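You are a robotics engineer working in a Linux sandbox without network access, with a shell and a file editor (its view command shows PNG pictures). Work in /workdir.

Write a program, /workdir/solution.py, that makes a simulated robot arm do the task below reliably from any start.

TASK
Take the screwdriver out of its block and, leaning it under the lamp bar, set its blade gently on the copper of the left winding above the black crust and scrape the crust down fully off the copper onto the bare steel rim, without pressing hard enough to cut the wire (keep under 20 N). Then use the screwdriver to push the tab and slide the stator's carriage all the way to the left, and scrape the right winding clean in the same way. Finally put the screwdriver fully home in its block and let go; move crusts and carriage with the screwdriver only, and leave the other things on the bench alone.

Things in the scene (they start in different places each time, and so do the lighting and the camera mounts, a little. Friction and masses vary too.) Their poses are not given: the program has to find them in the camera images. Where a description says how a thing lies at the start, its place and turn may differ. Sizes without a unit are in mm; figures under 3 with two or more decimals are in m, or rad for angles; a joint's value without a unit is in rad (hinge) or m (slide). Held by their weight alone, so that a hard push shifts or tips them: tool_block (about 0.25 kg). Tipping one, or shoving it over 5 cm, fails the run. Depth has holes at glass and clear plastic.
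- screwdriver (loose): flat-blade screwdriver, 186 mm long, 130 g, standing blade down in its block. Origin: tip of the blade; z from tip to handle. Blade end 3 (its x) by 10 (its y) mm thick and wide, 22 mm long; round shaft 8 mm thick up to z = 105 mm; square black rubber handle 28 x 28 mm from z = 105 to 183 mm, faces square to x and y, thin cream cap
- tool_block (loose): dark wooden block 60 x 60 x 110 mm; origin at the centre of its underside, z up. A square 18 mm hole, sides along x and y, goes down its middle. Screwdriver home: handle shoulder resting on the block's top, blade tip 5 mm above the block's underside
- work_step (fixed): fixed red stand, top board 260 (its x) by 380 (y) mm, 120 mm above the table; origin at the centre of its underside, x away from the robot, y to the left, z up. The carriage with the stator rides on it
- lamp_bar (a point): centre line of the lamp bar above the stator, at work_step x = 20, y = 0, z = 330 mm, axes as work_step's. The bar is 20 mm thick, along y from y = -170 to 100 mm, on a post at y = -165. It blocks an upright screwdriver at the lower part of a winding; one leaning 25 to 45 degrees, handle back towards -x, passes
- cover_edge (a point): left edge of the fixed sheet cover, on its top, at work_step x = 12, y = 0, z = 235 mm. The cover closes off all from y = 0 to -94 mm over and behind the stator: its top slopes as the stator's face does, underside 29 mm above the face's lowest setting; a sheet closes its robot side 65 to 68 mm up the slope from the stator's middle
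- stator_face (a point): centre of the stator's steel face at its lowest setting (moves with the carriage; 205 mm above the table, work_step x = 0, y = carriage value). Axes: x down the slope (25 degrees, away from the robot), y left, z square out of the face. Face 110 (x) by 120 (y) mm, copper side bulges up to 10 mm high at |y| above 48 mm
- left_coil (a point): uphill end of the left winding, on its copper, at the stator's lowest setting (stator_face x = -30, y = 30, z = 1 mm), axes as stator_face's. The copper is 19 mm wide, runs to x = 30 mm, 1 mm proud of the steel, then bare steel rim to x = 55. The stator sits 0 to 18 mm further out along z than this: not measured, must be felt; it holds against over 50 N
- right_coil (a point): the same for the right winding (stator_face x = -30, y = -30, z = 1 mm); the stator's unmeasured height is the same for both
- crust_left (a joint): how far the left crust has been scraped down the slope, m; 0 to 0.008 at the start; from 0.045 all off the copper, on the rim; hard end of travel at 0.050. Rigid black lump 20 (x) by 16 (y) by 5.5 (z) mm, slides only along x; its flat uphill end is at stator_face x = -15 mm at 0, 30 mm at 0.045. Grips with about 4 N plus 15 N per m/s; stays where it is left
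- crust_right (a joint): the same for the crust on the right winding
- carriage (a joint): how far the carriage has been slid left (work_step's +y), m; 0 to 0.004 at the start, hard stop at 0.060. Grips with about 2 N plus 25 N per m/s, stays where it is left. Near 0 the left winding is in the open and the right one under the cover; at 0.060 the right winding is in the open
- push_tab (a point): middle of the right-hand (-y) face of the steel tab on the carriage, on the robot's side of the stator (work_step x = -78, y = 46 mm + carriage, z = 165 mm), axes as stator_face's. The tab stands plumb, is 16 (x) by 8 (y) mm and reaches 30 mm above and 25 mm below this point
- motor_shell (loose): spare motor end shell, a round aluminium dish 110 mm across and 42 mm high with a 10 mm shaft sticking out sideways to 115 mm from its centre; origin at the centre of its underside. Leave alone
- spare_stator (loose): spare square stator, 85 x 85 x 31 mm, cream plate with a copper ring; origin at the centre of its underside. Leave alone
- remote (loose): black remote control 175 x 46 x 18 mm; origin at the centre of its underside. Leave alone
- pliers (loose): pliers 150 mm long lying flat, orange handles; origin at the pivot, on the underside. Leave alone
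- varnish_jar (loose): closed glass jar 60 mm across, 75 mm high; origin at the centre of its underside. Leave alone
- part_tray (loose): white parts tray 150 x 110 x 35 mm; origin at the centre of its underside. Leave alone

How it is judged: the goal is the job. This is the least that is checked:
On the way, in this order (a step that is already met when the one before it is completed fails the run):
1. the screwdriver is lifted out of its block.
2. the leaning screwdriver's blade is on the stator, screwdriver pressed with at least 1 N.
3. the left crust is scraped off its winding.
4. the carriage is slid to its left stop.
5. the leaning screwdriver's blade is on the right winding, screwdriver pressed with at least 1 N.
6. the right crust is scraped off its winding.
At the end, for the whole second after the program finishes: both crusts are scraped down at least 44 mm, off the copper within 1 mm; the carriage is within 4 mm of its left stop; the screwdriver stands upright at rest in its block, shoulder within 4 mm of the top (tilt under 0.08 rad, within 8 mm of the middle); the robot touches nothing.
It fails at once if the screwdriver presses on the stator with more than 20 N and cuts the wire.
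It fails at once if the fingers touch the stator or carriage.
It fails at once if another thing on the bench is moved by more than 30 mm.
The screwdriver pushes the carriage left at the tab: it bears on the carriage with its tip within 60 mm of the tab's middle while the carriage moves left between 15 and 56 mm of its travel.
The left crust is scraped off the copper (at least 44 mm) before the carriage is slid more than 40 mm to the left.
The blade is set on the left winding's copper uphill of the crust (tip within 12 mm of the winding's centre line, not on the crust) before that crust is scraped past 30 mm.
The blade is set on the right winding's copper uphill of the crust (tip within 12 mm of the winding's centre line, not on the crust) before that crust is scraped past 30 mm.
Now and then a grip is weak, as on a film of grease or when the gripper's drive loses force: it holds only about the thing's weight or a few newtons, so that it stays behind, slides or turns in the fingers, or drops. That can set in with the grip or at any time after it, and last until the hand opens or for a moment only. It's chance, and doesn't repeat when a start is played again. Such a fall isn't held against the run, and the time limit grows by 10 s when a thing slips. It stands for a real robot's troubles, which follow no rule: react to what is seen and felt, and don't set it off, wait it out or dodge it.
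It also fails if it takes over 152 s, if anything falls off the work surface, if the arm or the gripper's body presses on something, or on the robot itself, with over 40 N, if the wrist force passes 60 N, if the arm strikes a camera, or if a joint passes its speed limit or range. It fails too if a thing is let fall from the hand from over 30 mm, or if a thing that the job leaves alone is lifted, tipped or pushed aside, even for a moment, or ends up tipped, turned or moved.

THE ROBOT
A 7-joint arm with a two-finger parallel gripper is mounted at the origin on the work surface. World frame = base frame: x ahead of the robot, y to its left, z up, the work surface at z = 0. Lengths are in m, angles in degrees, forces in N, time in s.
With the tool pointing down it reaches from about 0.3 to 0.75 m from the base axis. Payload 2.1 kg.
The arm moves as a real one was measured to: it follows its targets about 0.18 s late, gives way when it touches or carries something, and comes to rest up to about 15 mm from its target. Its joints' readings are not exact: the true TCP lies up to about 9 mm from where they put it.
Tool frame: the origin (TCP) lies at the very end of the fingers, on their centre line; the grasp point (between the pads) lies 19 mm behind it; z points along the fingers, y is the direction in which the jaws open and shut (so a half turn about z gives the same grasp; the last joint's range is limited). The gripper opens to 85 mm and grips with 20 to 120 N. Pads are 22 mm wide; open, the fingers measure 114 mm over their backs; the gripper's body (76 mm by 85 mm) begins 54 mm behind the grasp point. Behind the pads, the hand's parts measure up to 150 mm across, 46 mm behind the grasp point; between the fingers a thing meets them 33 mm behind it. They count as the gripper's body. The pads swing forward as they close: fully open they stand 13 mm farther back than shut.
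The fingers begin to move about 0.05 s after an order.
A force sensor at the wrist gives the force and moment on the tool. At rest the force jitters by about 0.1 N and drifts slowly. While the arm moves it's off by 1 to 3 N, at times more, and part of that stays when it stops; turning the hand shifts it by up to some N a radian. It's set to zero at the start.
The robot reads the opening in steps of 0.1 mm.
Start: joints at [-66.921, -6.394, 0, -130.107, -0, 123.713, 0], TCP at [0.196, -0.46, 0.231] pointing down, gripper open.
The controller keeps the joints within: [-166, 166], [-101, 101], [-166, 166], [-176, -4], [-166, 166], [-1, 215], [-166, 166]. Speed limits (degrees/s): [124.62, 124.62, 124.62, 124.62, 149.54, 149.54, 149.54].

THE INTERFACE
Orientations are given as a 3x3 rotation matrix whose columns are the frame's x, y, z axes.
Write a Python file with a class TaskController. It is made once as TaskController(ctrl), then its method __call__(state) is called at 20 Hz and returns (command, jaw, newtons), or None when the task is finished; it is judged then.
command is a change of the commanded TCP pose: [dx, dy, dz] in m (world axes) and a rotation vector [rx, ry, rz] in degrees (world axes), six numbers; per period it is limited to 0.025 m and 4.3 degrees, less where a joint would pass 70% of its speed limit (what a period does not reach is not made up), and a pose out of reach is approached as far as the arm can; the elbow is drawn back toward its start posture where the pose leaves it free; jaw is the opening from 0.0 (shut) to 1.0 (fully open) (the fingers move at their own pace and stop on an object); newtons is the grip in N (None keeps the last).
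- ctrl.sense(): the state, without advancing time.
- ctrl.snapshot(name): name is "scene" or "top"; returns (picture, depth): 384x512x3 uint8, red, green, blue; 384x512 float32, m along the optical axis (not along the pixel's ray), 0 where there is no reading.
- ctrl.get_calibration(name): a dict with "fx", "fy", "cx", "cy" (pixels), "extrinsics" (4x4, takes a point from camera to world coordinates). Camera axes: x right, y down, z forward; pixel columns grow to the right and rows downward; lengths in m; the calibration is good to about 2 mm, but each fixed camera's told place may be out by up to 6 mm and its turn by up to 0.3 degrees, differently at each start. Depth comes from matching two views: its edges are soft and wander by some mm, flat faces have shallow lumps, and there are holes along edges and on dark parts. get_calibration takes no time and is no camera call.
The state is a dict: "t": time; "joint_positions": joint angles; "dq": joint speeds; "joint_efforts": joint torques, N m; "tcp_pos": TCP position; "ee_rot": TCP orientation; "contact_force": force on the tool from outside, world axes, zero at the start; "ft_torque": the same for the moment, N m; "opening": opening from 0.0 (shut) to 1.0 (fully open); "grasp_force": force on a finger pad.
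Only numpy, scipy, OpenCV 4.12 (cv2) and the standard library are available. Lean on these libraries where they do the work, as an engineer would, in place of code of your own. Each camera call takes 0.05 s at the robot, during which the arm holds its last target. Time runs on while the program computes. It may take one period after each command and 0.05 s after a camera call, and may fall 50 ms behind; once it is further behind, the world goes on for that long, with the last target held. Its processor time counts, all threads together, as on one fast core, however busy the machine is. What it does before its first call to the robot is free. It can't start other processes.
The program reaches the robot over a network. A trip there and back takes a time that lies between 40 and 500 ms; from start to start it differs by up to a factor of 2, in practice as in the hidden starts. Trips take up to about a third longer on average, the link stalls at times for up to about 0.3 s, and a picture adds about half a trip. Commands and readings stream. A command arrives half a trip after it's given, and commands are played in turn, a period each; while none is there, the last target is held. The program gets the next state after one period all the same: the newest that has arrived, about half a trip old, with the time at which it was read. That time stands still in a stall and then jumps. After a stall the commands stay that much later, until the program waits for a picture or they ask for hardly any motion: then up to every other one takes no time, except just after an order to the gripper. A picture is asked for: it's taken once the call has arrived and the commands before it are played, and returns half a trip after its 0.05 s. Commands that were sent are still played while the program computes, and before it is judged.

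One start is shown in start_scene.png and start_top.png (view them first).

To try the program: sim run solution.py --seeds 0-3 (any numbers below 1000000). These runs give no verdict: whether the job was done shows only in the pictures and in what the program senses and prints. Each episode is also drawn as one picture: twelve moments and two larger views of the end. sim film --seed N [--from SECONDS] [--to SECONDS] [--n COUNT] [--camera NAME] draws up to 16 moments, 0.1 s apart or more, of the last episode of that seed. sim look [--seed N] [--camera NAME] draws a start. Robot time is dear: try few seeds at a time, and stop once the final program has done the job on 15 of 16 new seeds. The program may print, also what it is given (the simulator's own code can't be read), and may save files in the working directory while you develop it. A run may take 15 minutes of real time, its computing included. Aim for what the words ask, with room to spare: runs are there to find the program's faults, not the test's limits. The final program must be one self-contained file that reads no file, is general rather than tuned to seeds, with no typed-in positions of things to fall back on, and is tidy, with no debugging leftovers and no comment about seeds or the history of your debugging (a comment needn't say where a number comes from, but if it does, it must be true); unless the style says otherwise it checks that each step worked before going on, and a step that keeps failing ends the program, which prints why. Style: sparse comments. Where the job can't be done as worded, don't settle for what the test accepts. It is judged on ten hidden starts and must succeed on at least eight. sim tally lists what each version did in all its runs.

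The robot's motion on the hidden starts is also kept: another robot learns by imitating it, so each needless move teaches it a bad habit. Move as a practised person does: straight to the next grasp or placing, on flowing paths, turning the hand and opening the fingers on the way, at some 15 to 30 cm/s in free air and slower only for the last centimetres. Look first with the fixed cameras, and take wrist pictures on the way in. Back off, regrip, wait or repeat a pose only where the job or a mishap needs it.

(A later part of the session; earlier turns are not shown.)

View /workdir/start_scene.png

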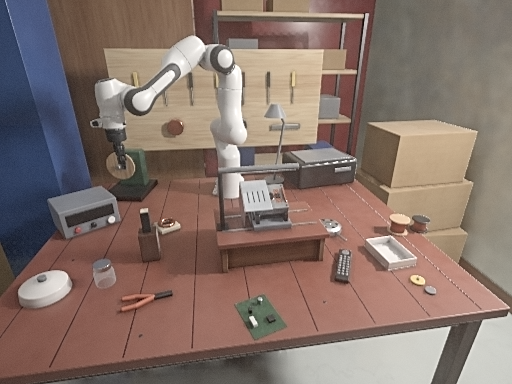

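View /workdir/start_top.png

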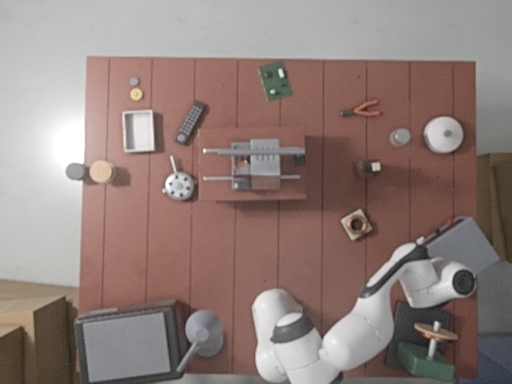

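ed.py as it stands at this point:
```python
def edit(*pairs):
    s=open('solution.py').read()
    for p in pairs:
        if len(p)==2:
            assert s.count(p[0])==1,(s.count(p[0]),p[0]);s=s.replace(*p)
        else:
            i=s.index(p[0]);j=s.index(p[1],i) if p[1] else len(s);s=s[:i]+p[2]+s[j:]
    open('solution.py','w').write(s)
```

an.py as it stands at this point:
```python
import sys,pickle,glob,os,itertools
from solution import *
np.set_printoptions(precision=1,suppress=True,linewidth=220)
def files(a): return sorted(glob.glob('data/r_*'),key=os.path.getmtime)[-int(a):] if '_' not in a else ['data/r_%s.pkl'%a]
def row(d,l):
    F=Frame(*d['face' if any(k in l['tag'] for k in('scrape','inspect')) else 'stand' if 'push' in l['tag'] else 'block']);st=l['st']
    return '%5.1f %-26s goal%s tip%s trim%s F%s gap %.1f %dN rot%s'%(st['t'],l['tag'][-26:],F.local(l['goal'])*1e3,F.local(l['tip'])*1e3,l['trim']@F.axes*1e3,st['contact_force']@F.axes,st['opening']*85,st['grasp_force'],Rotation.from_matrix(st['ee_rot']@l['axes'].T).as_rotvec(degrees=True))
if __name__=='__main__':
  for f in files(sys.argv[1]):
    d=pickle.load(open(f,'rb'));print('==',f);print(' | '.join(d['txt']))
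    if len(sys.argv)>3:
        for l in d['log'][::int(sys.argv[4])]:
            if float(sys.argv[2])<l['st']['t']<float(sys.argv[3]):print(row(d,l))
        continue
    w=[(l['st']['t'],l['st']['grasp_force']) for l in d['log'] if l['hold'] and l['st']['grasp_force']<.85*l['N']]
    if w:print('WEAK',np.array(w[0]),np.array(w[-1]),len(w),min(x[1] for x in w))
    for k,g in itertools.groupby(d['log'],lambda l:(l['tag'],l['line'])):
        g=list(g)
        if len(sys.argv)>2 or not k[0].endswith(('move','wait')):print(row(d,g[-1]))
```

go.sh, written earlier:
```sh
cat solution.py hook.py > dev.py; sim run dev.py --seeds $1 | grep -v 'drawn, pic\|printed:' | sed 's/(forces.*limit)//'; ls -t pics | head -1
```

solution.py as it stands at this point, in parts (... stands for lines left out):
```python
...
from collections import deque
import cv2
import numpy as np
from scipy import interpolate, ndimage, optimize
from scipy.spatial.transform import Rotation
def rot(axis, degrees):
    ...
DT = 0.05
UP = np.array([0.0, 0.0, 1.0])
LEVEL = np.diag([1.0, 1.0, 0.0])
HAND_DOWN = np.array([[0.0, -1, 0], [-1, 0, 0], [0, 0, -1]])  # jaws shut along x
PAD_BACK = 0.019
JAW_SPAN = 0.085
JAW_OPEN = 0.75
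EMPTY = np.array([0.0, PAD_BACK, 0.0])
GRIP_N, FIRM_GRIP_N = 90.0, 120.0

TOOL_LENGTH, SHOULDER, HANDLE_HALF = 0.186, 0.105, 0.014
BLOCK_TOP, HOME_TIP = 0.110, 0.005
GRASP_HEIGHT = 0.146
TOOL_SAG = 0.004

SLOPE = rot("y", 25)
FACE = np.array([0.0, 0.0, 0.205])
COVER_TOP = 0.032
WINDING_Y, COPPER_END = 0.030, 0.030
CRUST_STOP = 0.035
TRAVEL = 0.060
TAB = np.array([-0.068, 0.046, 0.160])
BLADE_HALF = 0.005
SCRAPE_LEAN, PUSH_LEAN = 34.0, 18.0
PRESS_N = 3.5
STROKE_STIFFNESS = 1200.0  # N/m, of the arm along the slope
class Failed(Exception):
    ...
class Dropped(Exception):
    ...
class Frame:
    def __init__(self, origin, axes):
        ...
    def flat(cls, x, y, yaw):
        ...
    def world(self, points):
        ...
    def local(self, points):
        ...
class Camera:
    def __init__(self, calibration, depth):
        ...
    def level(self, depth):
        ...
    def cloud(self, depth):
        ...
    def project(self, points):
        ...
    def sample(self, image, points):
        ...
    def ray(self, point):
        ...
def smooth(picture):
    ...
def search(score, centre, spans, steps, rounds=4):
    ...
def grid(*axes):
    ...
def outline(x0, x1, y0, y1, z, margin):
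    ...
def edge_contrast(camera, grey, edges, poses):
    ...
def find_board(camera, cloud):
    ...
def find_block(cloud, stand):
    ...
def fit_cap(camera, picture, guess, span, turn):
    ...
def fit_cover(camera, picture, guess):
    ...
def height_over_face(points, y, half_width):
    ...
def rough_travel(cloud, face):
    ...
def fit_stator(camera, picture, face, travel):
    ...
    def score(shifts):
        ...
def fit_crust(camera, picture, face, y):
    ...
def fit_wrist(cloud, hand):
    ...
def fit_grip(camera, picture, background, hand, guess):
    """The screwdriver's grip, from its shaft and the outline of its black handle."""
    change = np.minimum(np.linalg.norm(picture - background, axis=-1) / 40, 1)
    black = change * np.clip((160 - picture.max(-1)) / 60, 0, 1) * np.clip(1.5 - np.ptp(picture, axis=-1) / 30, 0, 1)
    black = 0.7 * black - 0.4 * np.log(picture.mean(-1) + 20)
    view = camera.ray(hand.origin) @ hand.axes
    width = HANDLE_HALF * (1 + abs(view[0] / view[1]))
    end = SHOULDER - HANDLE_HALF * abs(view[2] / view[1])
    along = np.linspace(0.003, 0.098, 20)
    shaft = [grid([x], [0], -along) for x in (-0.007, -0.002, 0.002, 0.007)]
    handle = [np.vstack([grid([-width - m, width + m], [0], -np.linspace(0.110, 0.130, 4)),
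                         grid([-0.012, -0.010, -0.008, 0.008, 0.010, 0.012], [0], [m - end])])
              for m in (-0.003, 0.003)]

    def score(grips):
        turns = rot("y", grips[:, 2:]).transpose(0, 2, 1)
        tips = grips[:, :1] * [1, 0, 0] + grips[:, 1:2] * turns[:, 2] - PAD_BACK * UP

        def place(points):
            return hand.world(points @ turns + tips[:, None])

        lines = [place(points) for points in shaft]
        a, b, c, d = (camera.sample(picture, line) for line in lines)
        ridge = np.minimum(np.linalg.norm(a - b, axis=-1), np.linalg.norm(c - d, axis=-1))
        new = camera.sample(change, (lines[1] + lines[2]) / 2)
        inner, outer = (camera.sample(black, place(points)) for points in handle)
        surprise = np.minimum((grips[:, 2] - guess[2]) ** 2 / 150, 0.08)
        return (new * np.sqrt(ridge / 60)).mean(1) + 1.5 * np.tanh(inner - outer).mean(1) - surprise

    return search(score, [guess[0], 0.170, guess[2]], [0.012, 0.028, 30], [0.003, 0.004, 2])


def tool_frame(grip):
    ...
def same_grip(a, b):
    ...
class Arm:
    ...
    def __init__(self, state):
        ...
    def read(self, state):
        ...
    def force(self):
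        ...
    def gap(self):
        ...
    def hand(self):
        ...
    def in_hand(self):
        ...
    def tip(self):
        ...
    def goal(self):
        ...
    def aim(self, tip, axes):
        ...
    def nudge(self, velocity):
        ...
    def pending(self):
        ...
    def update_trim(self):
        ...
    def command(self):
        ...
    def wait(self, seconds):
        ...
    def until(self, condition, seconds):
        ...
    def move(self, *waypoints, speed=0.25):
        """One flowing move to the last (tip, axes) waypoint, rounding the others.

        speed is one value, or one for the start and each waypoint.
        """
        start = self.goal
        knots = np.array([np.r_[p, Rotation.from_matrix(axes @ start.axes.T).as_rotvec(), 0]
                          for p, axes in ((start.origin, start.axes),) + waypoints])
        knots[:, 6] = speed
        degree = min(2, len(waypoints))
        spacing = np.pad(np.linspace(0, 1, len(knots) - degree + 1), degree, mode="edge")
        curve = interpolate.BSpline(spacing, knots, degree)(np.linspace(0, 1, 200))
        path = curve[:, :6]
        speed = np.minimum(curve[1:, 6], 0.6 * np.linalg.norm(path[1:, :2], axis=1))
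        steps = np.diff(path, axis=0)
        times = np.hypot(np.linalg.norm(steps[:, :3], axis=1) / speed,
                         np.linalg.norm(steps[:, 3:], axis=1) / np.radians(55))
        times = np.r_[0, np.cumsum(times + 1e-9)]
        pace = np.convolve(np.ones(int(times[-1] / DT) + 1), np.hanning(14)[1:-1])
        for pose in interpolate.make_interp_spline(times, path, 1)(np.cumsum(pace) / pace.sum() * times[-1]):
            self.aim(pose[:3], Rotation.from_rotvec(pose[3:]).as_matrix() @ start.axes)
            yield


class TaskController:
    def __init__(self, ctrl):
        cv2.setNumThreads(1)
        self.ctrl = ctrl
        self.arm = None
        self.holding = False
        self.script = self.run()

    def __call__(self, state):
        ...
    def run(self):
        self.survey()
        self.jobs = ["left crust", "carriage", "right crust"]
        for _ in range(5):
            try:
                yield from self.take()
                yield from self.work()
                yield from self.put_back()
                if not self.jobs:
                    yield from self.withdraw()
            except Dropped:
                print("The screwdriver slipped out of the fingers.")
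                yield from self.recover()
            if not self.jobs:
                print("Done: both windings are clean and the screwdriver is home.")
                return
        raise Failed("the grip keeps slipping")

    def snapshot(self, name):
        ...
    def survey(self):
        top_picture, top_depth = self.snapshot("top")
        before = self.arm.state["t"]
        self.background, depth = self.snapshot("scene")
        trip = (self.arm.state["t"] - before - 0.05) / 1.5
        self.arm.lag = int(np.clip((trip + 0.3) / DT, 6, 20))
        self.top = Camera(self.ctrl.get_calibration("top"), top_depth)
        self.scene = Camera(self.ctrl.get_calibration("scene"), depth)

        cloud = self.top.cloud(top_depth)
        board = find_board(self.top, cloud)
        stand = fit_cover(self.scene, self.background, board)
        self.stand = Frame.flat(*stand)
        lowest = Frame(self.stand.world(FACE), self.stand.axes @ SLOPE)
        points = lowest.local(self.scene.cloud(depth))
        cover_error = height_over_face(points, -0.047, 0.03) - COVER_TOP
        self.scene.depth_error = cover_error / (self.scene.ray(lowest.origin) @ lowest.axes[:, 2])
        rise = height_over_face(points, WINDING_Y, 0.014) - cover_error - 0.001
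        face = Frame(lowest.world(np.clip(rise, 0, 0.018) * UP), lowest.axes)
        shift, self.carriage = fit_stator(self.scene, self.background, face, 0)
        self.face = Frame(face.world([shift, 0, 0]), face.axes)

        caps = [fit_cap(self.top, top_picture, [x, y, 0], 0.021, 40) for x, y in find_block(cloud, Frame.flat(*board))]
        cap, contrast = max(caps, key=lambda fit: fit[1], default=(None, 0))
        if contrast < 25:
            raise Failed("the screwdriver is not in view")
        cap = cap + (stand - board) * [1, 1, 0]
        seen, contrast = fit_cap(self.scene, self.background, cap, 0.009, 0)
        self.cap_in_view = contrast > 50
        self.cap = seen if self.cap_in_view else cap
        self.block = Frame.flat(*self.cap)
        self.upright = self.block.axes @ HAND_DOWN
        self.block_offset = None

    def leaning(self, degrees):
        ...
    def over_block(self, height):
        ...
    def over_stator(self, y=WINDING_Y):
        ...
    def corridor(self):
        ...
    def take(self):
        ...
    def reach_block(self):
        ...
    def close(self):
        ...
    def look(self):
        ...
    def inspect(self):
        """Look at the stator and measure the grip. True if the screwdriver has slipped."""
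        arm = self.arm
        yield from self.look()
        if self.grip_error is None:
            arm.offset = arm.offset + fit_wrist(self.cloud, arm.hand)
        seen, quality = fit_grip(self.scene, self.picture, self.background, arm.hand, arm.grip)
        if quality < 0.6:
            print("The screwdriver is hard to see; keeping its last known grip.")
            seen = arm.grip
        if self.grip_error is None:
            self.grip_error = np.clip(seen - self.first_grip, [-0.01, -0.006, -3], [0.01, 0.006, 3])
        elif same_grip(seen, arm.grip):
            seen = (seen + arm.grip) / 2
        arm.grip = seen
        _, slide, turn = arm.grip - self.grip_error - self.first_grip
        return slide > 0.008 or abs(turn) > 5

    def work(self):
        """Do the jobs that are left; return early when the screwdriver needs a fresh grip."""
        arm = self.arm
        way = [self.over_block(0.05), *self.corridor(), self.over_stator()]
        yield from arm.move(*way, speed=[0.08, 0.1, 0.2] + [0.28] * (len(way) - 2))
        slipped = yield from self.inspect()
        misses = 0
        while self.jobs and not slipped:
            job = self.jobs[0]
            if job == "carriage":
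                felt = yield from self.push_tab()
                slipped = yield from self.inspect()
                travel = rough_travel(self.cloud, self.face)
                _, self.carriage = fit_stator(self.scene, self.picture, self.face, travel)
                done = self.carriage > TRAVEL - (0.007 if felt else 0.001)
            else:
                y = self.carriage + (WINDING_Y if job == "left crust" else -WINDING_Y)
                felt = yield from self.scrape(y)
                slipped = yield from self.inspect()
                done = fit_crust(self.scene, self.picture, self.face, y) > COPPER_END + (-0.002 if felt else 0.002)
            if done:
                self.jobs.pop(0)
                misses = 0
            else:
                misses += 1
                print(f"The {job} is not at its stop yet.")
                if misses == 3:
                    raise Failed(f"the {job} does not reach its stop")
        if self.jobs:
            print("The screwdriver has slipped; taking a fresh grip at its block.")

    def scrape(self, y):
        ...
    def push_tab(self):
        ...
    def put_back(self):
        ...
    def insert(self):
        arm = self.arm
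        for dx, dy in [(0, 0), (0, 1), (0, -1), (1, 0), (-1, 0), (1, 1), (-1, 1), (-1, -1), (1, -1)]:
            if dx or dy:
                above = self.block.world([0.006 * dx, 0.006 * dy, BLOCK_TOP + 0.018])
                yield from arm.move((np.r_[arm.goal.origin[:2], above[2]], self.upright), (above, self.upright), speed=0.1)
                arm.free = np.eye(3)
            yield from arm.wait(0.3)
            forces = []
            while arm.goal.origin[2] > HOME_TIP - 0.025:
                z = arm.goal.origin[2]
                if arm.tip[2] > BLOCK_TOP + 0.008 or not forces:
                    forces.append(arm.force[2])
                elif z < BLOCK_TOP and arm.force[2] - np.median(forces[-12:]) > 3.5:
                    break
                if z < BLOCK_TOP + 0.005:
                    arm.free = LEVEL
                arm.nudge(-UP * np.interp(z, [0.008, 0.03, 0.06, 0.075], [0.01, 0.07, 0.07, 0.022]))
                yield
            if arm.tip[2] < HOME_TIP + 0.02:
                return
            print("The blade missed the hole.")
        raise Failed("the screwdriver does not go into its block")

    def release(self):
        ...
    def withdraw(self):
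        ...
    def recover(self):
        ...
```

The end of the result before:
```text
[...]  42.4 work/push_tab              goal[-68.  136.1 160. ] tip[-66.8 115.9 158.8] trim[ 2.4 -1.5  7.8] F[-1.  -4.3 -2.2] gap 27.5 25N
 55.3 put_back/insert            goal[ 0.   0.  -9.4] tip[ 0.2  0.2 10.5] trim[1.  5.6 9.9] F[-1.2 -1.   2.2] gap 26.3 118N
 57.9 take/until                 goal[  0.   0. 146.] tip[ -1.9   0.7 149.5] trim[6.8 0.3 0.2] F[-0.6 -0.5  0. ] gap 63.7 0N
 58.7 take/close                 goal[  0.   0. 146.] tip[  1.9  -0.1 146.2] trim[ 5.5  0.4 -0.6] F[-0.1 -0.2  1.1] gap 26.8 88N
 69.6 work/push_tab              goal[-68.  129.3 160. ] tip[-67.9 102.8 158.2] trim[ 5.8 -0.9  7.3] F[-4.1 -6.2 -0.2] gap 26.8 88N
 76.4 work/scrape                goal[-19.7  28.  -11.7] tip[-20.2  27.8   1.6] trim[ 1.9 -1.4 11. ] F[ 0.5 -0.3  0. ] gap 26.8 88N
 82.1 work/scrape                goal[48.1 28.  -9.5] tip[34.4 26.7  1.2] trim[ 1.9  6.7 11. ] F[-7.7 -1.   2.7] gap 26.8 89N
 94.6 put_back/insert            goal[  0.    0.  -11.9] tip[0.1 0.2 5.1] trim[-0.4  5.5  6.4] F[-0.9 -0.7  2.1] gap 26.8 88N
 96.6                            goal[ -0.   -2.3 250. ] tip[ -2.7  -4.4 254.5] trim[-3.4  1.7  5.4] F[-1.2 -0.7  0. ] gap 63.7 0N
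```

```bash
cd /workdir; python3 - <<'E'
from ed import edit
edit(("                done = fit_crust(self.scene, self.picture, self.face, y) > COPPER_END + (-0.002 if felt else 0.002)",
"                crust = fit_crust(self.scene, self.picture, self.face, y)\n                done = crust > CRUST_STOP - (0.009 if felt else 0.003)"),
("        self.jobs = [\"left crust\", \"carriage\", \"right crust\"]\n",""),
("        self.script = self.run()","        self.jobs = [\"left crust\", \"carriage\", \"right crust\"]\n        self.block_offset = None\n        self.script = self.run()"),
("HAND_DOWN\n        self.block_offset = None\n","HAND_DOWN\n"),
("        for pose in interpolate.make_interp_spline(times, path, 1)(np.cumsum(pace) / pace.sum() * times[-1]):","        clock = np.cumsum(pace) / pace.sum() * times[-1]\n        for pose in interpolate.make_interp_spline(times, path, 1)(clock):"),
("0.021, 40) for x, y in","0.021, 40)\n                for x, y in"),
("    black = change * np.clip((160 - picture.max(-1)) / 60, 0, 1) * np.clip(1.5 - np.ptp(picture, axis=-1) / 30, 0, 1)\n    black = 0.7 * black -",
"    dark = np.clip((160 - picture.max(-1)) / 60, 0, 1)\n    colourless = np.clip(1.5 - np.ptp(picture, axis=-1) / 30, 0, 1)\n    black = 0.7 * change * dark * colourless -"),
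("                yield from arm.move((np.r_[arm.goal.origin[:2], above[2]], self.upright), (above,","                lifted = np.r_[arm.goal.origin[:2], above[2]]\n                yield from arm.move((lifted, self.upright), (above,"),
("        if self.grip_error is None:\n            self.grip_error =","        if self.grip_error is None:\n            # A small difference from a fresh grip is measuring error, not slip.\n            self.grip_error ="),
("TOOL_SAG = 0.004","TOOL_SAG = 0.004"),
("120.0\nTOOL_LENGTH, SHOULDER, HANDLE_HALF = 0.186, 0.105" if "120.0\nTOOL_L" in open('solution.py').read() else "120.0\n\nTOOL_LENGTH, SHOULDER, HANDLE_HALF = 0.186, 0.105","120.0\n\nSHOULDER, HANDLE_HALF = 0.105"),
)
E
sed -n '/^class TaskController/,$p' solution.py; sh go.sh 100-107;  python3 an.py 8 |grep -v 'take/until\|release\|^ *[0-9.]*    '| sed 's/ rot.*//; s/goal.*tip/tip/; s/trim.*F\[/F[/'
```

```text
class TaskController:
    def __init__(self, ctrl):
        cv2.setNumThreads(1)
        self.ctrl = ctrl
        self.arm = None
        self.holding = False
        self.jobs = ["left crust", "carriage", "right crust"]
        self.block_offset = None
        self.script = self.run()

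    def __call__(self, state):
        self.arm = self.arm or Arm(state)
        self.arm.read(state)
        if self.holding and state["grasp_force"] < 0.75 * GRIP_N:
            self.arm.newtons = FIRM_GRIP_N
        try:
            if self.holding and self.arm.gap < 0.018:
                self.holding = False
                self.script.throw(Dropped())
            else:
                next(self.script)
        except StopIteration:
            return None
        except Failed as reason:
            print(f"Stopped: {reason}.")
            return None
        return self.arm.command()

    def run(self):
        self.survey()
        for _ in range(5):
            try:
                yield from self.take()
                yield from self.work()
                yield from self.put_back()
                if not self.jobs:
                    yield from self.withdraw()
            except Dropped:
                print("The screwdriver slipped out of the fingers.")
                yield from self.recover()
            if not self.jobs:
                print("Done: both windings are clean and the screwdriver is home.")
                return
        raise Failed("the grip keeps slipping")

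    def snapshot(self, name):
        picture, depth = self.ctrl.snapshot(name)
        self.arm.read(self.ctrl.sense())
        return smooth(picture), depth

    def survey(self):
        top_picture, top_depth = self.snapshot("top")
        before = self.arm.state["t"]
        self.background, depth = self.snapshot("scene")
        trip = (self.arm.state["t"] - before - 0.05) / 1.5
        self.arm.lag = int(np.clip((trip + 0.3) / DT, 6, 20))
        self.top = Camera(self.ctrl.get_calibration("top"), top_depth)
        self.scene = Camera(self.ctrl.get_calibration("scene"), depth)

        cloud = self.top.cloud(top_depth)
        board = find_board(self.top, cloud)
        stand = fit_cover(self.scene, self.background, board)
        self.stand = Frame.flat(*stand)
        lowest = Frame(self.stand.world(FACE), self.stand.axes @ SLOPE)
        points = lowest.local(self.scene.cloud(depth))
        cover_error = height_over_face(points, -0.047, 0.03) - COVER_TOP
        self.scene.depth_error = cover_error / (self.scene.ray(lowest.origin) @ lowest.axes[:, 2])
        rise = height_over_face(points, WINDING_Y, 0.014) - cover_error - 0.001
        face = Frame(lowest.world(np.clip(rise, 0, 0.018) * UP), lowest.axes)
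        shift, self.carriage = fit_stator(self.scene, self.background, face, 0)
        self.face = Frame(face.world([shift, 0, 0]), face.axes)

        caps = [fit_cap(self.top, top_picture, [x, y, 0], 0.021, 40)
                for x, y in find_block(cloud, Frame.flat(*board))]
        cap, contrast = max(caps, key=lambda fit: fit[1], default=(None, 0))
        if contrast < 25:
            raise Failed("the screwdriver is not in view")
        cap = cap + (stand - board) * [1, 1, 0]
        seen, contrast = fit_cap(self.scene, self.background, cap, 0.009, 0)
        self.cap_in_view = contrast > 50
        self.cap = seen if self.cap_in_view else cap
        self.block = Frame.flat(*self.cap)
        self.upright = self.block.axes @ HAND_DOWN

    def leaning(self, degrees):
        return self.stand.axes @ rot("y", -degrees) @ HAND_DOWN

    def over_block(self, height):
        return self.block.world(height * UP), self.upright

    def over_stator(self, y=WINDING_Y):
        return self.face.world([-0.037, y, 0.030]), self.leaning(SCRAPE_LEAN)

    def corridor(self):
        """Waypoints from the block to the stator, on the robot's side of the lamp and cover."""
        x, y, _ = self.stand.local(self.block.origin)
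        way = [(self.stand.world([-0.13, WINDING_Y, 0.30]), self.leaning(22)),
               (self.stand.world([-0.05, WINDING_Y + 0.005, 0.29]), self.leaning(30))]
        if x > -0.12:
            way.insert(0, (self.stand.world([-0.12, 0.75 * y, 0.27]), self.leaning(8)))
        return [self.over_block(0.24)] + way

    def take(self):
        arm = self.arm
        arm.jaw, arm.newtons, arm.grip = JAW_OPEN, GRIP_N, EMPTY
        if self.block_offset is None:
            yield from self.reach_block()
        heights = np.linspace(arm.goal.origin[2], GRASP_HEIGHT, 4)[1:]
        yield from arm.move(*map(self.over_block, heights), speed=[0.15, 0.15, 0.1, 0.05])
        yield from arm.until(lambda: np.linalg.norm(arm.tip - arm.goal.origin) < 0.004, 1.5)
        yield from self.close()
        hand = arm.hand
        axis = -UP @ hand.axes
        tip = hand.local(self.block.world(HOME_TIP * UP)) + PAD_BACK * UP
        length = tip[2] / axis[2]
        arm.grip = np.array([tip[0] - length * axis[0], length, np.degrees(np.arcsin(axis[0]))])
        self.first_grip = arm.grip
        self.grip_error = None
        arm.trim = arm.trim + TOOL_SAG * UP

    def reach_block(self):
        arm = self.arm
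        start, end = arm.goal.origin, self.over_block(0.28)[0]
        way = []
        if self.stand.local(start)[1] * self.stand.local(end)[1] < 0:
            way = [(self.stand.world([-0.17, y, 0.32]), self.upright) for y in (-0.2, 0.2)]
        yield from arm.move(*way, self.over_block(0.28), self.over_block(0.21), speed=0.3)
        yield from self.look()
        arm.offset = self.block_offset = fit_wrist(self.cloud, arm.hand)

    def close(self):
        arm = self.arm
        arm.jaw = 0.0
        gaps = deque(maxlen=5)
        for _ in range(60):
            yield
            if not arm.stale:
                gaps.append(arm.gap)
            if len(gaps) == gaps.maxlen and arm.gap < 0.045 and np.ptp(gaps) < 0.0008:
                self.holding = True
                return
        raise Failed("the fingers do not close on the handle")

    def look(self):
        yield from self.arm.wait(0.3)
        self.picture, depth = self.snapshot("scene")
        self.cloud = self.scene.cloud(depth)

    def inspect(self):
        """Look at the stator and measure the grip. True if the screwdriver has slipped."""
        arm = self.arm
        yield from self.look()
        if self.grip_error is None:
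            arm.offset = arm.offset + fit_wrist(self.cloud, arm.hand)
        seen, quality = fit_grip(self.scene, self.picture, self.background, arm.hand, arm.grip)
        if quality < 0.6:
            print("The screwdriver is hard to see; keeping its last known grip.")
            seen = arm.grip
        if self.grip_error is None:
            # A small difference from a fresh grip is measuring error, not slip.
            self.grip_error = np.clip(seen - self.first_grip, [-0.01, -0.006, -3], [0.01, 0.006, 3])
        elif same_grip(seen, arm.grip):
            seen = (seen + arm.grip) / 2
        arm.grip = seen
        _, slide, turn = arm.grip - self.grip_error - self.first_grip
        return slide > 0.008 or abs(turn) > 5

    def work(self):
        """Do the jobs that are left; return early when the screwdriver needs a fresh grip."""
        arm = self.arm
        way = [self.over_block(0.05), *self.corridor(), self.over_stator()]
        yield from arm.move(*way, speed=[0.08, 0.1, 0.2] + [0.28] * (len(way) - 2))
        slipped = yield from self.inspect()
        misses = 0
        while self.jobs and not slipped:
            job = self.jobs[0]
            if job == "carriage":
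                felt = yield from self.push_tab()
                slipped = yield from self.inspect()
                travel = rough_travel(self.cloud, self.face)
                _, self.carriage = fit_stator(self.scene, self.picture, self.face, travel)
                done = self.carriage > TRAVEL - (0.007 if felt else 0.001)
            else:
                y = self.carriage + (WINDING_Y if job == "left crust" else -WINDING_Y)
                felt = yield from self.scrape(y)
                slipped = yield from self.inspect()
                crust = fit_crust(self.scene, self.picture, self.face, y)
                done = crust > CRUST_STOP - (0.009 if felt else 0.003)
            if done:
                self.jobs.pop(0)
                misses = 0
            else:
                misses += 1
                print(f"The {job} is not at its stop yet.")
                if misses == 3:
                    raise Failed(f"the {job} does not reach its stop")
        if self.jobs:
            print("The screwdriver has slipped; taking a fresh grip at its block.")

    def scrape(self, y):
        """Set the blade on the copper and push the crust down. True if its stop was felt."""
        arm, face = self.arm, self.face
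        down, across, normal = face.axes.T
        lean = self.leaning(SCRAPE_LEAN)
        crust = max(fit_crust(self.scene, self.picture, face, y), -0.017)
        spot = face.world([max((crust - COPPER_END) / 2 - 0.0015, crust - 0.014), y, 0.002])
        rest = arm.force

        while (arm.force - rest) @ normal < 1.3 or face.local(arm.tip)[2] > 0.016:
            way = spot - arm.goal.origin
            if way[2] > 0.03 or np.linalg.norm(arm.force - rest) > 6:
                break
            if way[2] < 0.002:
                arm.free = LEVEL if way[2] > -0.008 else np.eye(3)
                arm.nudge(4 * LEVEL @ way - UP * np.interp(-way[2], [0.006, 0.016], [0.009, 0.02]))
            else:
                arm.free = np.eye(3) - np.outer(normal, normal)
                arm.nudge(-0.009 * normal)
            yield
        arm.free = np.outer(across, across)
        yield from arm.wait(0.2)

        # So little motion is on its way that even a sudden stop cannot overload the wire.
        pace = min(0.018, 10 / STROKE_STIFFNESS / (arm.lag * DT))
        drags, felt = [], False
        for step in range(300):
            at, force = face.local(arm.tip), (arm.force - rest) @ face.axes
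            drag, ahead = -force[0], arm.pending() @ face.axes
            if crust + 0.008 < at[0] < 0.026:
                drags.append(drag)
            if drag > (np.clip(np.median(drags) + 2.5, 7, 10) if drags else 9):
                felt = at[0] > CRUST_STOP - 0.008
                break
            if len(drags) > 15 and max(drags) < 1.8:
                break
            if at[0] > CRUST_STOP + 0.012 or abs(at[1] - y) > 0.012 or force[2] > 11:
                break
            speed = np.interp(at[0] + ahead[0], [0.028, 0.034], [pace, pace / 2])
            ease = np.clip(0.0012 * (force[2] - PRESS_N), -0.004, 0.006) if step > arm.lag else 0
            arm.nudge(speed * down + ease * normal)
            yield

        if felt:
            # The stop tells the tip's range from the camera better than depth does.
            ray = self.scene.ray(face.origin)
            miss = face.world([CRUST_STOP - 0.0025, y, 0.0015]) - arm.tip
            arm.offset = arm.offset + np.clip(miss @ ray, -0.006, 0.006) * ray
        back = face.world([face.local(arm.tip)[0] - 0.008, y, 0.022])
        yield from arm.move((back, lean), self.over_stator(), speed=0.12)
        arm.free = np.eye(3)
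        return felt

    def push_tab(self):
        """Slide the carriage left by its tab. True if its stop was felt."""
        arm, stand = self.arm, self.stand
        left = stand.axes[:, 1]
        lean = self.leaning(PUSH_LEAN)
        start = TAB[1] + self.carriage - BLADE_HALF - 0.013
        end = TAB[1] + TRAVEL - BLADE_HALF
        yield from arm.move((stand.world([-0.095, start, 0.30]), self.leaning(22)),
                            (stand.world([-0.085, start, 0.21]), lean),
                            (stand.world([TAB[0], start, TAB[2]]), lean), speed=0.16)
        yield from arm.wait(0.3)
        rest = arm.force
        arm.free = np.eye(3) - np.outer(left, left)
        drags, felt = [], False
        for _ in range(240):
            y, drag = stand.local(arm.tip)[1], (rest - arm.force) @ left
            if start + 0.02 < y < end - 0.008:
                drags.append(drag)
            if drag > (np.clip(np.median(drags) + 1.8, 3.5, 8) if len(drags) > 5 else 6.5):
                felt = -0.006 < y - end < 0.010
                break
            if y > end + 0.015:
                break
            arm.nudge(left * (0.035 if y + arm.pending() @ left < end - 0.002 else 0.012))
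            yield

        # With no stop felt the blade may have turned towards the cover, so the hand stays left.
        y = stand.local(arm.tip)[1] - 0.014
        hover = WINDING_Y if felt else max(y, WINDING_Y)
        yield from arm.move((stand.world([-0.078, y, TAB[2] + 0.005]), lean),
                            (stand.world([-0.095, (2 * y + hover) / 3, 0.32]), self.leaning(22)),
                            self.over_stator(hover), speed=0.16)
        arm.free = np.eye(3)
        return felt

    def put_back(self):
        arm = self.arm
        grip = arm.grip - self.grip_error
        arm.grip = self.first_grip if same_grip(grip, self.first_grip) else grip
        arm.offset = self.block_offset
        yield from arm.move(*self.corridor()[::-1], self.over_block(BLOCK_TOP + 0.025))
        yield from self.insert()
        yield from self.release()

    def insert(self):
        arm = self.arm
        for dx, dy in [(0, 0), (0, 1), (0, -1), (1, 0), (-1, 0), (1, 1), (-1, 1), (-1, -1), (1, -1)]:
            if dx or dy:
                above = self.block.world([0.006 * dx, 0.006 * dy, BLOCK_TOP + 0.018])
                lifted = np.r_[arm.goal.origin[:2], above[2]]
                yield from arm.move((lifted, self.upright), (above, self.upright), speed=0.1)
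                arm.free = np.eye(3)
            yield from arm.wait(0.3)
            forces = []
            while arm.goal.origin[2] > HOME_TIP - 0.025:
                z = arm.goal.origin[2]
                if arm.tip[2] > BLOCK_TOP + 0.008 or not forces:
                    forces.append(arm.force[2])
                elif z < BLOCK_TOP and arm.force[2] - np.median(forces[-12:]) > 3.5:
                    break
                if z < BLOCK_TOP + 0.005:
                    arm.free = LEVEL
                arm.nudge(-UP * np.interp(z, [0.008, 0.03, 0.06, 0.075], [0.01, 0.07, 0.07, 0.022]))
                yield
            if arm.tip[2] < HOME_TIP + 0.02:
                return
            print("The blade missed the hole.")
        raise Failed("the screwdriver does not go into its block")

    def release(self):
        arm = self.arm
        self.holding = False
        arm.jaw = JAW_OPEN
        yield from arm.move((np.r_[arm.goal.origin[:2], arm.tip[2]], self.upright))
        if not (yield from arm.until(lambda: arm.gap > 0.04, 2.0)):
            raise Failed("the fingers do not open")
        arm.grip, arm.free = EMPTY, np.eye(3)

    def withdraw(self):
        """Lift the open hand clear and check that the screwdriver stands in its block."""
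        goal = self.arm.goal
        yield from self.arm.move((goal.origin - max(0.25 - goal.origin[2], 0) * goal.axes[:, 2], goal.axes))
        yield from self.look()
        cap, contrast = fit_cap(self.scene, self.picture, self.cap, 0.024, 0)
        if self.cap_in_view and (contrast < 25 or np.linalg.norm((cap - self.cap)[:2]) > 0.02):
            raise Failed("the screwdriver is not seen standing in its block")
        return cap if self.cap_in_view else self.cap

    def recover(self):
        arm = self.arm
        arm.jaw, arm.grip, arm.free = JAW_OPEN, EMPTY, np.eye(3)
        arm.offset = self.block_offset
        arm.trim = arm.trim - TOOL_SAG * UP
        self.block = Frame.flat(*(yield from self.withdraw()))
seed 100: ran (70.28 s, 0.51 s of it while the program computed)
  peaks : {'wrist_N': 11.92, 'joint_speed': 0.33}
    id 606_461 lag 16 stand [0.607 0.097 0.   ] block [0.427 0.462 0.   ]
    Done: both windings are clean and the screwdriver is home.
seed 101: ran (66.28 s, 0.48 s of it while the program computed)
  peaks : {'wrist_N': 11.31, 'joint_speed': 0.37}
    id 608_365 lag 16 stand [ 0.609 -0.072  0.   ] block [ 0.461 -0.366  0.   ]
    Done: both windings are clean and the screwdriver is home.
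seed 102: ran (63.84 s, 0.47 s of it while the program computed)
  peaks : {'wrist_N': 12.25, 'joint_speed': 0.47}
    id 521_316 lag 15 stand [0.521 0.017 0.   ] block [ 0.511 -0.316  0.   ]
    Done: both windings are clean and the screwdriver is home.
seed 103: ran (129.85 s, 1.1 s of it while the program computed)
  peaks : {'wrist_N': 11.08, 'joint_speed': 0.44}
    id 600_445 lag 16 stand [ 0.6   -0.001  0.   ] block [0.475 0.445 0.   ]
    The carriage is not at its stop yet.
    The screwdriver has slipped; taking a fresh grip at its block.
    The carriage is not at its stop yet.
    The screwdriver has slipped; taking a fresh grip at its block.
    The blade missed the hole.
    Done: both windings are clean and the screwdriver is home.
seed 104: ran (68.07 s, 0.45 s of it while the program computed)
  peaks : {'wrist_N': 11.8, 'joint_speed': 0.32}
    id 550_305 lag 17 stand [0.55  0.113 0.   ] block [0.338 0.306 0.   ]
    Done: both windings are clean and the screwdriver is home.
seed 105: ran (59.6 s, 0.51 s of it while the program computed)
  peaks : {'wrist_N': 11.74, 'joint_speed': 0.35}
    id 602_347 lag 13 stand [0.603 0.117 0.   ] block [ 0.402 -0.348  0.   ]
    Done: both windings are clean and the screwdriver is home.
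seed 106: ran (68.23 s, 0.53 s of it while the program computed)
  peaks : {'wrist_N': 12.46, 'joint_speed': 0.53}
    id 528_375 lag 16 stand [0.528 0.052 0.   ] block [0.491 0.375 0.   ]
    Done: both windings are clean and the screwdriver is home.
seed 107: ran (59.41 s, 0.5 s of it while the program computed)
  peaks : {'wrist_N': 12.66, 'joint_speed': 0.39}
    id 541_299 lag 14 stand [ 0.541 -0.011  0.   ] block [ 0.361 -0.299  0.   ]
    Done: both windings are clean and the screwdriver is home.
8 run
film_40_107.png
== data/r_521_316.pkl
1.2 stator [0.5 0.5] | 1.2 cap [ 506.  -315.8    2.5] q=88 | 1.2 cap [ 510.9 -316.2    2.5] q=85 | 4.4 wrist [5.5 0.3 0. ] | 14.1 wrist [-2.2 -5.5 -1. ] | 14.1 grip [ -0.4 157.5  -0.2] q=1.34 | 14.1 crust -9.0 | 27.3 grip [-1.500e+00  1.545e+02  1.000e-01] q=1.16 | 27.3 crust 32.2 | 36.0 grip [-1.70e+00  1.56e+02 -1.00e-01] q=1.24 | 36.0 stator [ 3.8 56.4] | 36.0 crust -6.8 | 49.4 grip [-6.00e-01  1.56e+02 -1.00e-01] q=1.20 | 49.4 crust 33.2 | 62.2 cap [ 515.  -316.2    2.5] q=68
  8.3 take/close                 tip[  0.5  -2.6 143.6] F[-0.2  0.4  1.2] gap 26.8 88N
 17.6 work/scrape                tip[-19.1  30.6   1.8] F[ 0.   0.2 -0.1] gap 26.8 88N
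 24.8 work/scrape                tip[35.6 33.5  1. ] F[-7.4  0.1  3.2] gap 26.8 89N
 32.7 work/push_tab              tip[-69.3 101.6 157.8] F[-0.7 -4.9 -0.8] gap 26.8 88N
 39.8 work/scrape                tip[-19.3  25.1   1.5] F[ 0.1  0.1 -0.2] gap 26.8 88N
 46.9 work/scrape                tip[33.5 27.   0.8] F[-7.3 -0.8  2.4] gap 26.8 89N
 59.4 put_back/insert            tip[1.6 1.3 5.1] F[-1.3  1.2  2.8] gap 26.8 88N
== data/r_606_461.pkl
1.4 stator [-0.5 -1.2] | 1.4 cap [410.3 454.2  20. ] q=91 | 1.4 cap [427.1 461.7  20. ] q=86 | 7.2 wrist [11.3 -1.8 -0.1] | 15.8 wrist [-3.8  6.2 -3.3] | 15.8 grip [  3. 158.  -1.] q=1.46 | 15.8 crust -7.5 | 31.3 grip [  1.1 157.   -1. ] q=1.47 | 31.3 crust 36.0 | 40.9 grip [  3.2 159.5  -1.2] q=1.49 | 40.9 stator [-0.2 58.1] | 40.9 crust -12.0 | 56.2 grip [  2.3 157.   -1.3] q=1.45 | 56.2 crust 38.0 | 68.7 cap [425.3 464.3  20. ] q=83
 10.4 take/close                 tip[  1.4   0.8 145.8] F[0.  0.1 1.2] gap 26.8 88N
 20.5 work/scrape                tip[-18.2  30.1   0.1] F[-0.  -0.2  1.5] gap 26.8 88N
 28.6 work/scrape                tip[34.5 29.  -0.7] F[-7.9 -0.3  4.6] gap 26.8 89N
 37.4 work/push_tab              tip[-69.4 102.6 158.7] F[-0.5 -4.8 -1.2] gap 26.8 88N
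 45.0 work/scrape                tip[-21.5  29.7   0.3] F[-0.   0.2  1. ] gap 26.8 89N
 53.6 work/scrape                tip[35.2 29.2 -0.5] F[-7.3 -0.5  3.3] gap 26.8 90N
 65.7 put_back/insert            tip[0.1 0.3 5.4] F[-1.3 -0.4  2.7] gap 26.8 89N
== data/r_608_365.pkl
1.5 stator [0.2 1.5] | 1.5 cap [ 451.8 -368.    -8.8] q=93 | 1.5 cap [ 461.2 -365.7   -8.8] q=112 | 4.8 wrist [9.2 2.5 0.1] | 13.8 wrist [-3.7 -0.7 -2.4] | 13.8 grip [  3.4 158.   -0.4] q=1.43 | 13.8 crust -13.0 | 28.3 grip [1.200e+00 1.565e+02 1.000e-01] q=1.48 | 28.3 crust 33.7 | 37.6 grip [  1.2 157.   -0.4] q=1.52 | 37.6 stator [ 2.3 57. ] | 37.6 crust -9.3 | 52.1 grip [  2.5 156.   -0.5] q=1.56 | 52.1 crust 33.7 | 64.7 cap [ 462.7 -365.4   -8.8] q=101
  8.4 take/close                 tip[  1.7  -2.1 144.2] F[0.2 0.5 0.4] gap 27.0 87N
 17.6 work/scrape                tip[-20.3  30.9  -0.8] F[0.2 0.2 0.1] gap 27.0 87N
 25.6 work/scrape                tip[34.6 31.8 -1.3] F[-7.5 -0.2  2.8] gap 27.0 87N
 34.4 work/push_tab              tip[-69.1 103.2 160. ] F[-0.5 -4.9 -2. ] gap 27.0 87N
 41.8 work/scrape                tip[-18.4  26.6   0.2] F[ 0.1 -0.2  0.5] gap 27.0 87N
 49.5 work/scrape                tip[34.4 26.  -0.4] F[-7.1  0.6  3.1] gap 27.0 88N
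 61.6 put_back/insert            tip[0.9 0.6 5.2] F[-1.4  0.7  2.2] gap 27.0 87N
== data/r_602_347.pkl
0.9 stator [-0.8  1.5] | 0.9 cap [ 400.1 -343.4    2.5] q=92 | 0.9 cap [ 402.  -347.9    2.5] q=108 | 3.4 wrist [-2.7 -1.1  0. ] | 12.5 wrist [-3.5 -0.8 -2.3] | 12.5 grip [  0.2 158.5   0.8] q=1.58 | 12.5 crust -12.8 | 24.7 grip [ -2.8 156.    1.3] q=1.56 | 24.7 crust 35.7 | 33.7 grip [ -1.7 156.5   1.1] q=1.59 | 33.7 stator [ 2.8 59.5] | 33.7 crust -9.3 | 45.8 grip [ -1.5 157.    1.3] q=1.68 | 45.8 crust 34.5 | 58.1 cap [ 407.2 -346.8    2.5] q=111
  6.8 take/close                 tip[  0.4  -1.4 144.7] F[-0.4  0.4  1.9] gap 26.8 88N
 15.6 work/scrape                tip[-21.1  31.7   4.2] F[ 0.4 -0.4  0.3] gap 26.8 88N
 22.4 work/scrape                tip[35.2 31.2  3.4] F[-7.9 -1.2  3.1] gap 26.8 89N
 30.7 work/push_tab              tip[-70.5 106.2 158.2] F[-1.5 -4.8 -1.1] gap 26.8 88N
 37.2 work/scrape                tip[-20.7  29.2   2.7] F[0.4 0.1 0.1] gap 26.8 88N
 43.5 work/scrape                tip[31.9 29.9  1.9] F[-6.9 -1.   2.6] gap 26.8 89N
 55.4 put_back/insert            tip[0.8 0.3 5.4] F[-0.4  1.1  2.6] gap 26.8 89N
== data/r_550_305.pkl
1.4 stator [-0.8 -2.3] | 1.4 cap [334.6 301.8  -5. ] q=99 | 1.4 cap [338.4 305.5  -5. ] q=104 | 7.3 wrist [ 2.   3.6 -0. ] | 15.0 wrist [-1.1  0.4 -0.7] | 15.0 grip [  2.2 160.5  -1.4] q=1.50 | 15.0 crust -5.3 | 29.5 grip [  3.  160.5  -1.6] q=1.42 | 29.5 crust 31.7 | 38.8 grip [  0.7 162.5  -1.5] q=1.59 | 38.8 stator [ 1.5 56.1] | 38.8 crust -8.0 | 54.7 grip [  0.9 161.   -1.2] q=1.54 | 54.7 crust 32.0 | 66.5 cap [335.8 305.5  -5. ] q=109
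 10.1 take/close                 tip[  2.1   0.5 148. ] F[ 0.5 -0.1  0.1] gap 27.0 85N
 19.3 work/scrape                tip[-15.5  29.2  -1.4] F[-0.1 -0.4  1.3] gap 27.0 87N
 26.8 work/scrape                tip[31.1 27.3 -2.2] F[-7.2  0.3  4.1] gap 27.0 87N
 35.5 work/push_tab              tip[-71.2 101.4 157.1] F[-1.4 -5.4 -1.4] gap 27.0 85N
 43.3 work/scrape                tip[-19.5  26.9   1. ] F[ 0.2 -0.   1.1] gap 26.9 90N
 51.9 work/scrape                tip[34.6 25.7  0.2] F[-7.  -0.7  3.7] gap 26.9 90N
 63.5 put_back/insert            tip[0.1 0.5 5. ] F[-0.7 -1.   2.5] gap 26.9 89N
== data/r_528_375.pkl
1.5 stator [ 0.2 -1.8] | 1.5 cap [488.3 373.2 -13.8] q=103 | 1.5 cap [490.5 375.1 -13.8] q=83 | 7.6 wrist [-0.3 -6.8  0. ] | 16.2 wrist [0.5 3.2 0.2] | 16.2 grip [  4.7 160.   -1.9] q=1.63 | 16.2 crust -12.8 | 30.2 grip [  5.9 159.   -2.1] q=1.69 | 30.2 crust 31.7 | 39.1 grip [  6.4 159.5  -2.8] q=1.67 | 39.1 stator [ 1.  57.4] | 39.1 crust -8.0 | 54.0 grip [  5.9 159.5  -1.9] q=1.67 | 54.0 crust 33.5 | 66.6 cap [493.1 376.6 -13.8] q=83
 10.9 take/close                 tip[  2.2   2.9 145.4] F[ 0.6 -0.1  0.1] gap 26.6 88N
 20.4 work/scrape                tip[-20.9  29.4  -0.4] F[ 0.1 -0.   1. ] gap 26.6 88N
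 27.6 work/scrape                tip[32.3 28.  -1.2] F[-7.6  0.5  4.1] gap 26.6 89N
 35.9 work/push_tab              tip[-70.5 102.9 157.6] F[-2.1 -4.6  0.2] gap 26.6 88N
 43.5 work/scrape                tip[-18.9  26.4   1.5] F[-0.   0.2  0.8] gap 26.6 88N
 51.4 work/scrape                tip[33.3 27.9  0.9] F[-7.5 -0.5  3.9] gap 26.6 89N
 63.5 put_back/insert            tip[0.6 0.  5.3] F[-0.5 -0.7  2.7] gap 26.6 88N
== data/r_600_445.pkl
1.3 stator [ 1.8 -2. ] | 1.3 cap [470.  455.1   7.5] q=105 | 1.3 cap [474.5 445.3   7.5] q=82 | 7.1 wrist [-6.4 -7.9  0.1] | 15.3 wrist [2.5 3.2 1.8] | 15.3 grip [  3.5 159.5  -2.7] q=1.76 | 15.3 crust -10.0 | 31.6 grip [  3.5 148.5  -3.2] q=1.94 | 31.6 crust 32.5 | 41.2 grip [  8.4 148.    2.6] q=1.74 | 41.2 stator [ 3.3 57.5] | 60.9 wrist [2.2 2.8 1.7] | 60.9 grip [ -3.  160.5   0.6] q=1.87 | 69.2 grip [  0.  162.    7.6] q=1.67 | 69.2 stator [ 3.  57.5] | 89.2 wrist [2.  2.5 1.5] | 89.2 grip [ -4.3 160.    1.2] q=1.67 | 97.9 grip [ -3.6 159.    2.7] q=1.71 | 97.9 stator [ 3.3 57.5] | 97.9 crust -14.8 | 112.0 grip [ -2.1 157.5   2.7] q=1.81 | 112.0 crust 33.0 | 128.2 cap [474.5 449.1   7.5] q=80
WEAK [ 9.9 52.6] [72.7 18.4] 792 18.349751830101013
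  9.8 take/close                 tip[ -0.    0.4 144.6] F[-0.3  0.2  1.1] gap 26.6 88N
 19.5 work/scrape                tip[-20.2  28.4   2.5] F[-0.1  0.1  0.6] gap 27.3 40N
 28.9 work/scrape                tip[42.5 28.  -2.5] F[-7.2 -0.3  3. ] gap 27.3 40N
 38.1 work/push_tab              tip[-68.6 115.8 160.7] F[-0.  -2.4 -1.8] gap 26.1 108N
 51.2 put_back/insert            tip[0.2 0.3 7.4] F[-0.8 -0.7  2.1] gap 26.1 109N
 55.3 take/close                 tip[ -0.   -0.6 147.1] F[ 0.5  0.6 -1.5] gap 26.8 88N
 66.1 work/push_tab              tip[-68.2 115.8 161.5] F[ 0.5  0.1 -1.7] gap 27.6 18N
 79.2 put_back/insert            tip[0.2 0.3 6.8] F[-0.6 -0.7  2.1] gap 26.3 117N
 83.3 take/close                 tip[  2.1   0.9 145.9] F[-0.3 -0.2 -0.1] gap 27.4 84N
 94.6 work/push_tab              tip[-67.5 107.  161.5] F[-0.4 -6.6 -0.5] gap 27.4 84N
101.5 work/scrape                tip[-21.2  27.3   3.2] F[0.4 0.3 0.4] gap 26.6 93N
109.5 work/scrape                tip[34.2 26.4  2.8] F[-6.7  0.1  2.9] gap 26.6 94N
118.0 put_back/insert            tip[  1.   -3.6 108.7] F[-0.5 -0.8  2. ] gap 26.6 93N
125.3 put_back/insert            tip[0.6 7.  5.7] F[-0.8 -0.9  1.7] gap 26.6 93N
== data/r_541_299.pkl
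1.2 stator [-3.5 -1.5] | 1.2 cap [ 349.2 -300.3   22.5] q=99 | 1.2 cap [ 361.2 -299.2   22.5] q=72 | 3.8 wrist [ 8.2 -0.6 -0.1] | 12.3 wrist [-4.  -1.3 -2.7] | 12.3 grip [  4.4 161.5   0.9] q=1.70 | 12.3 crust -11.5 | 24.7 grip [  1.  157.5   0.9] q=1.36 | 24.7 crust 34.0 | 33.4 grip [  2.  158.   -0.6] q=1.38 | 33.4 stator [ 1.2 57.6] | 33.4 crust -9.3 | 46.1 grip [ 2.00e+00  1.57e+02 -1.00e-01] q=1.29 | 46.1 crust 32.5 | 57.8 cap [ 368.3 -295.8   22.5] q=67
  7.2 take/close                 tip[ -0.7  -0.3 147.2] F[-0.4  0.8  1.9] gap 26.8 88N
 15.5 work/scrape                tip[-19.6  28.2   3.4] F[0.2 0.2 0.9] gap 26.8 88N
 22.3 work/scrape                tip[36.  28.7  2.9] F[-6.8 -0.1  3.4] gap 26.8 89N
 30.3 work/push_tab              tip[-74.1  99.9 157.5] F[-6.3 -4.6  2. ] gap 26.8 89N
 37.0 work/scrape                tip[-19.4  27.5   2.4] F[0.5 0.1 0.7] gap 26.8 88N
 43.6 work/scrape                tip[31.9 25.7  1.9] F[-7.5  0.4  3.5] gap 26.8 89N
 55.1 put_back/insert            tip[ 0.5 -0.2  5.4] F[-0.4  1.3  2.7] gap 26.8 89N
```

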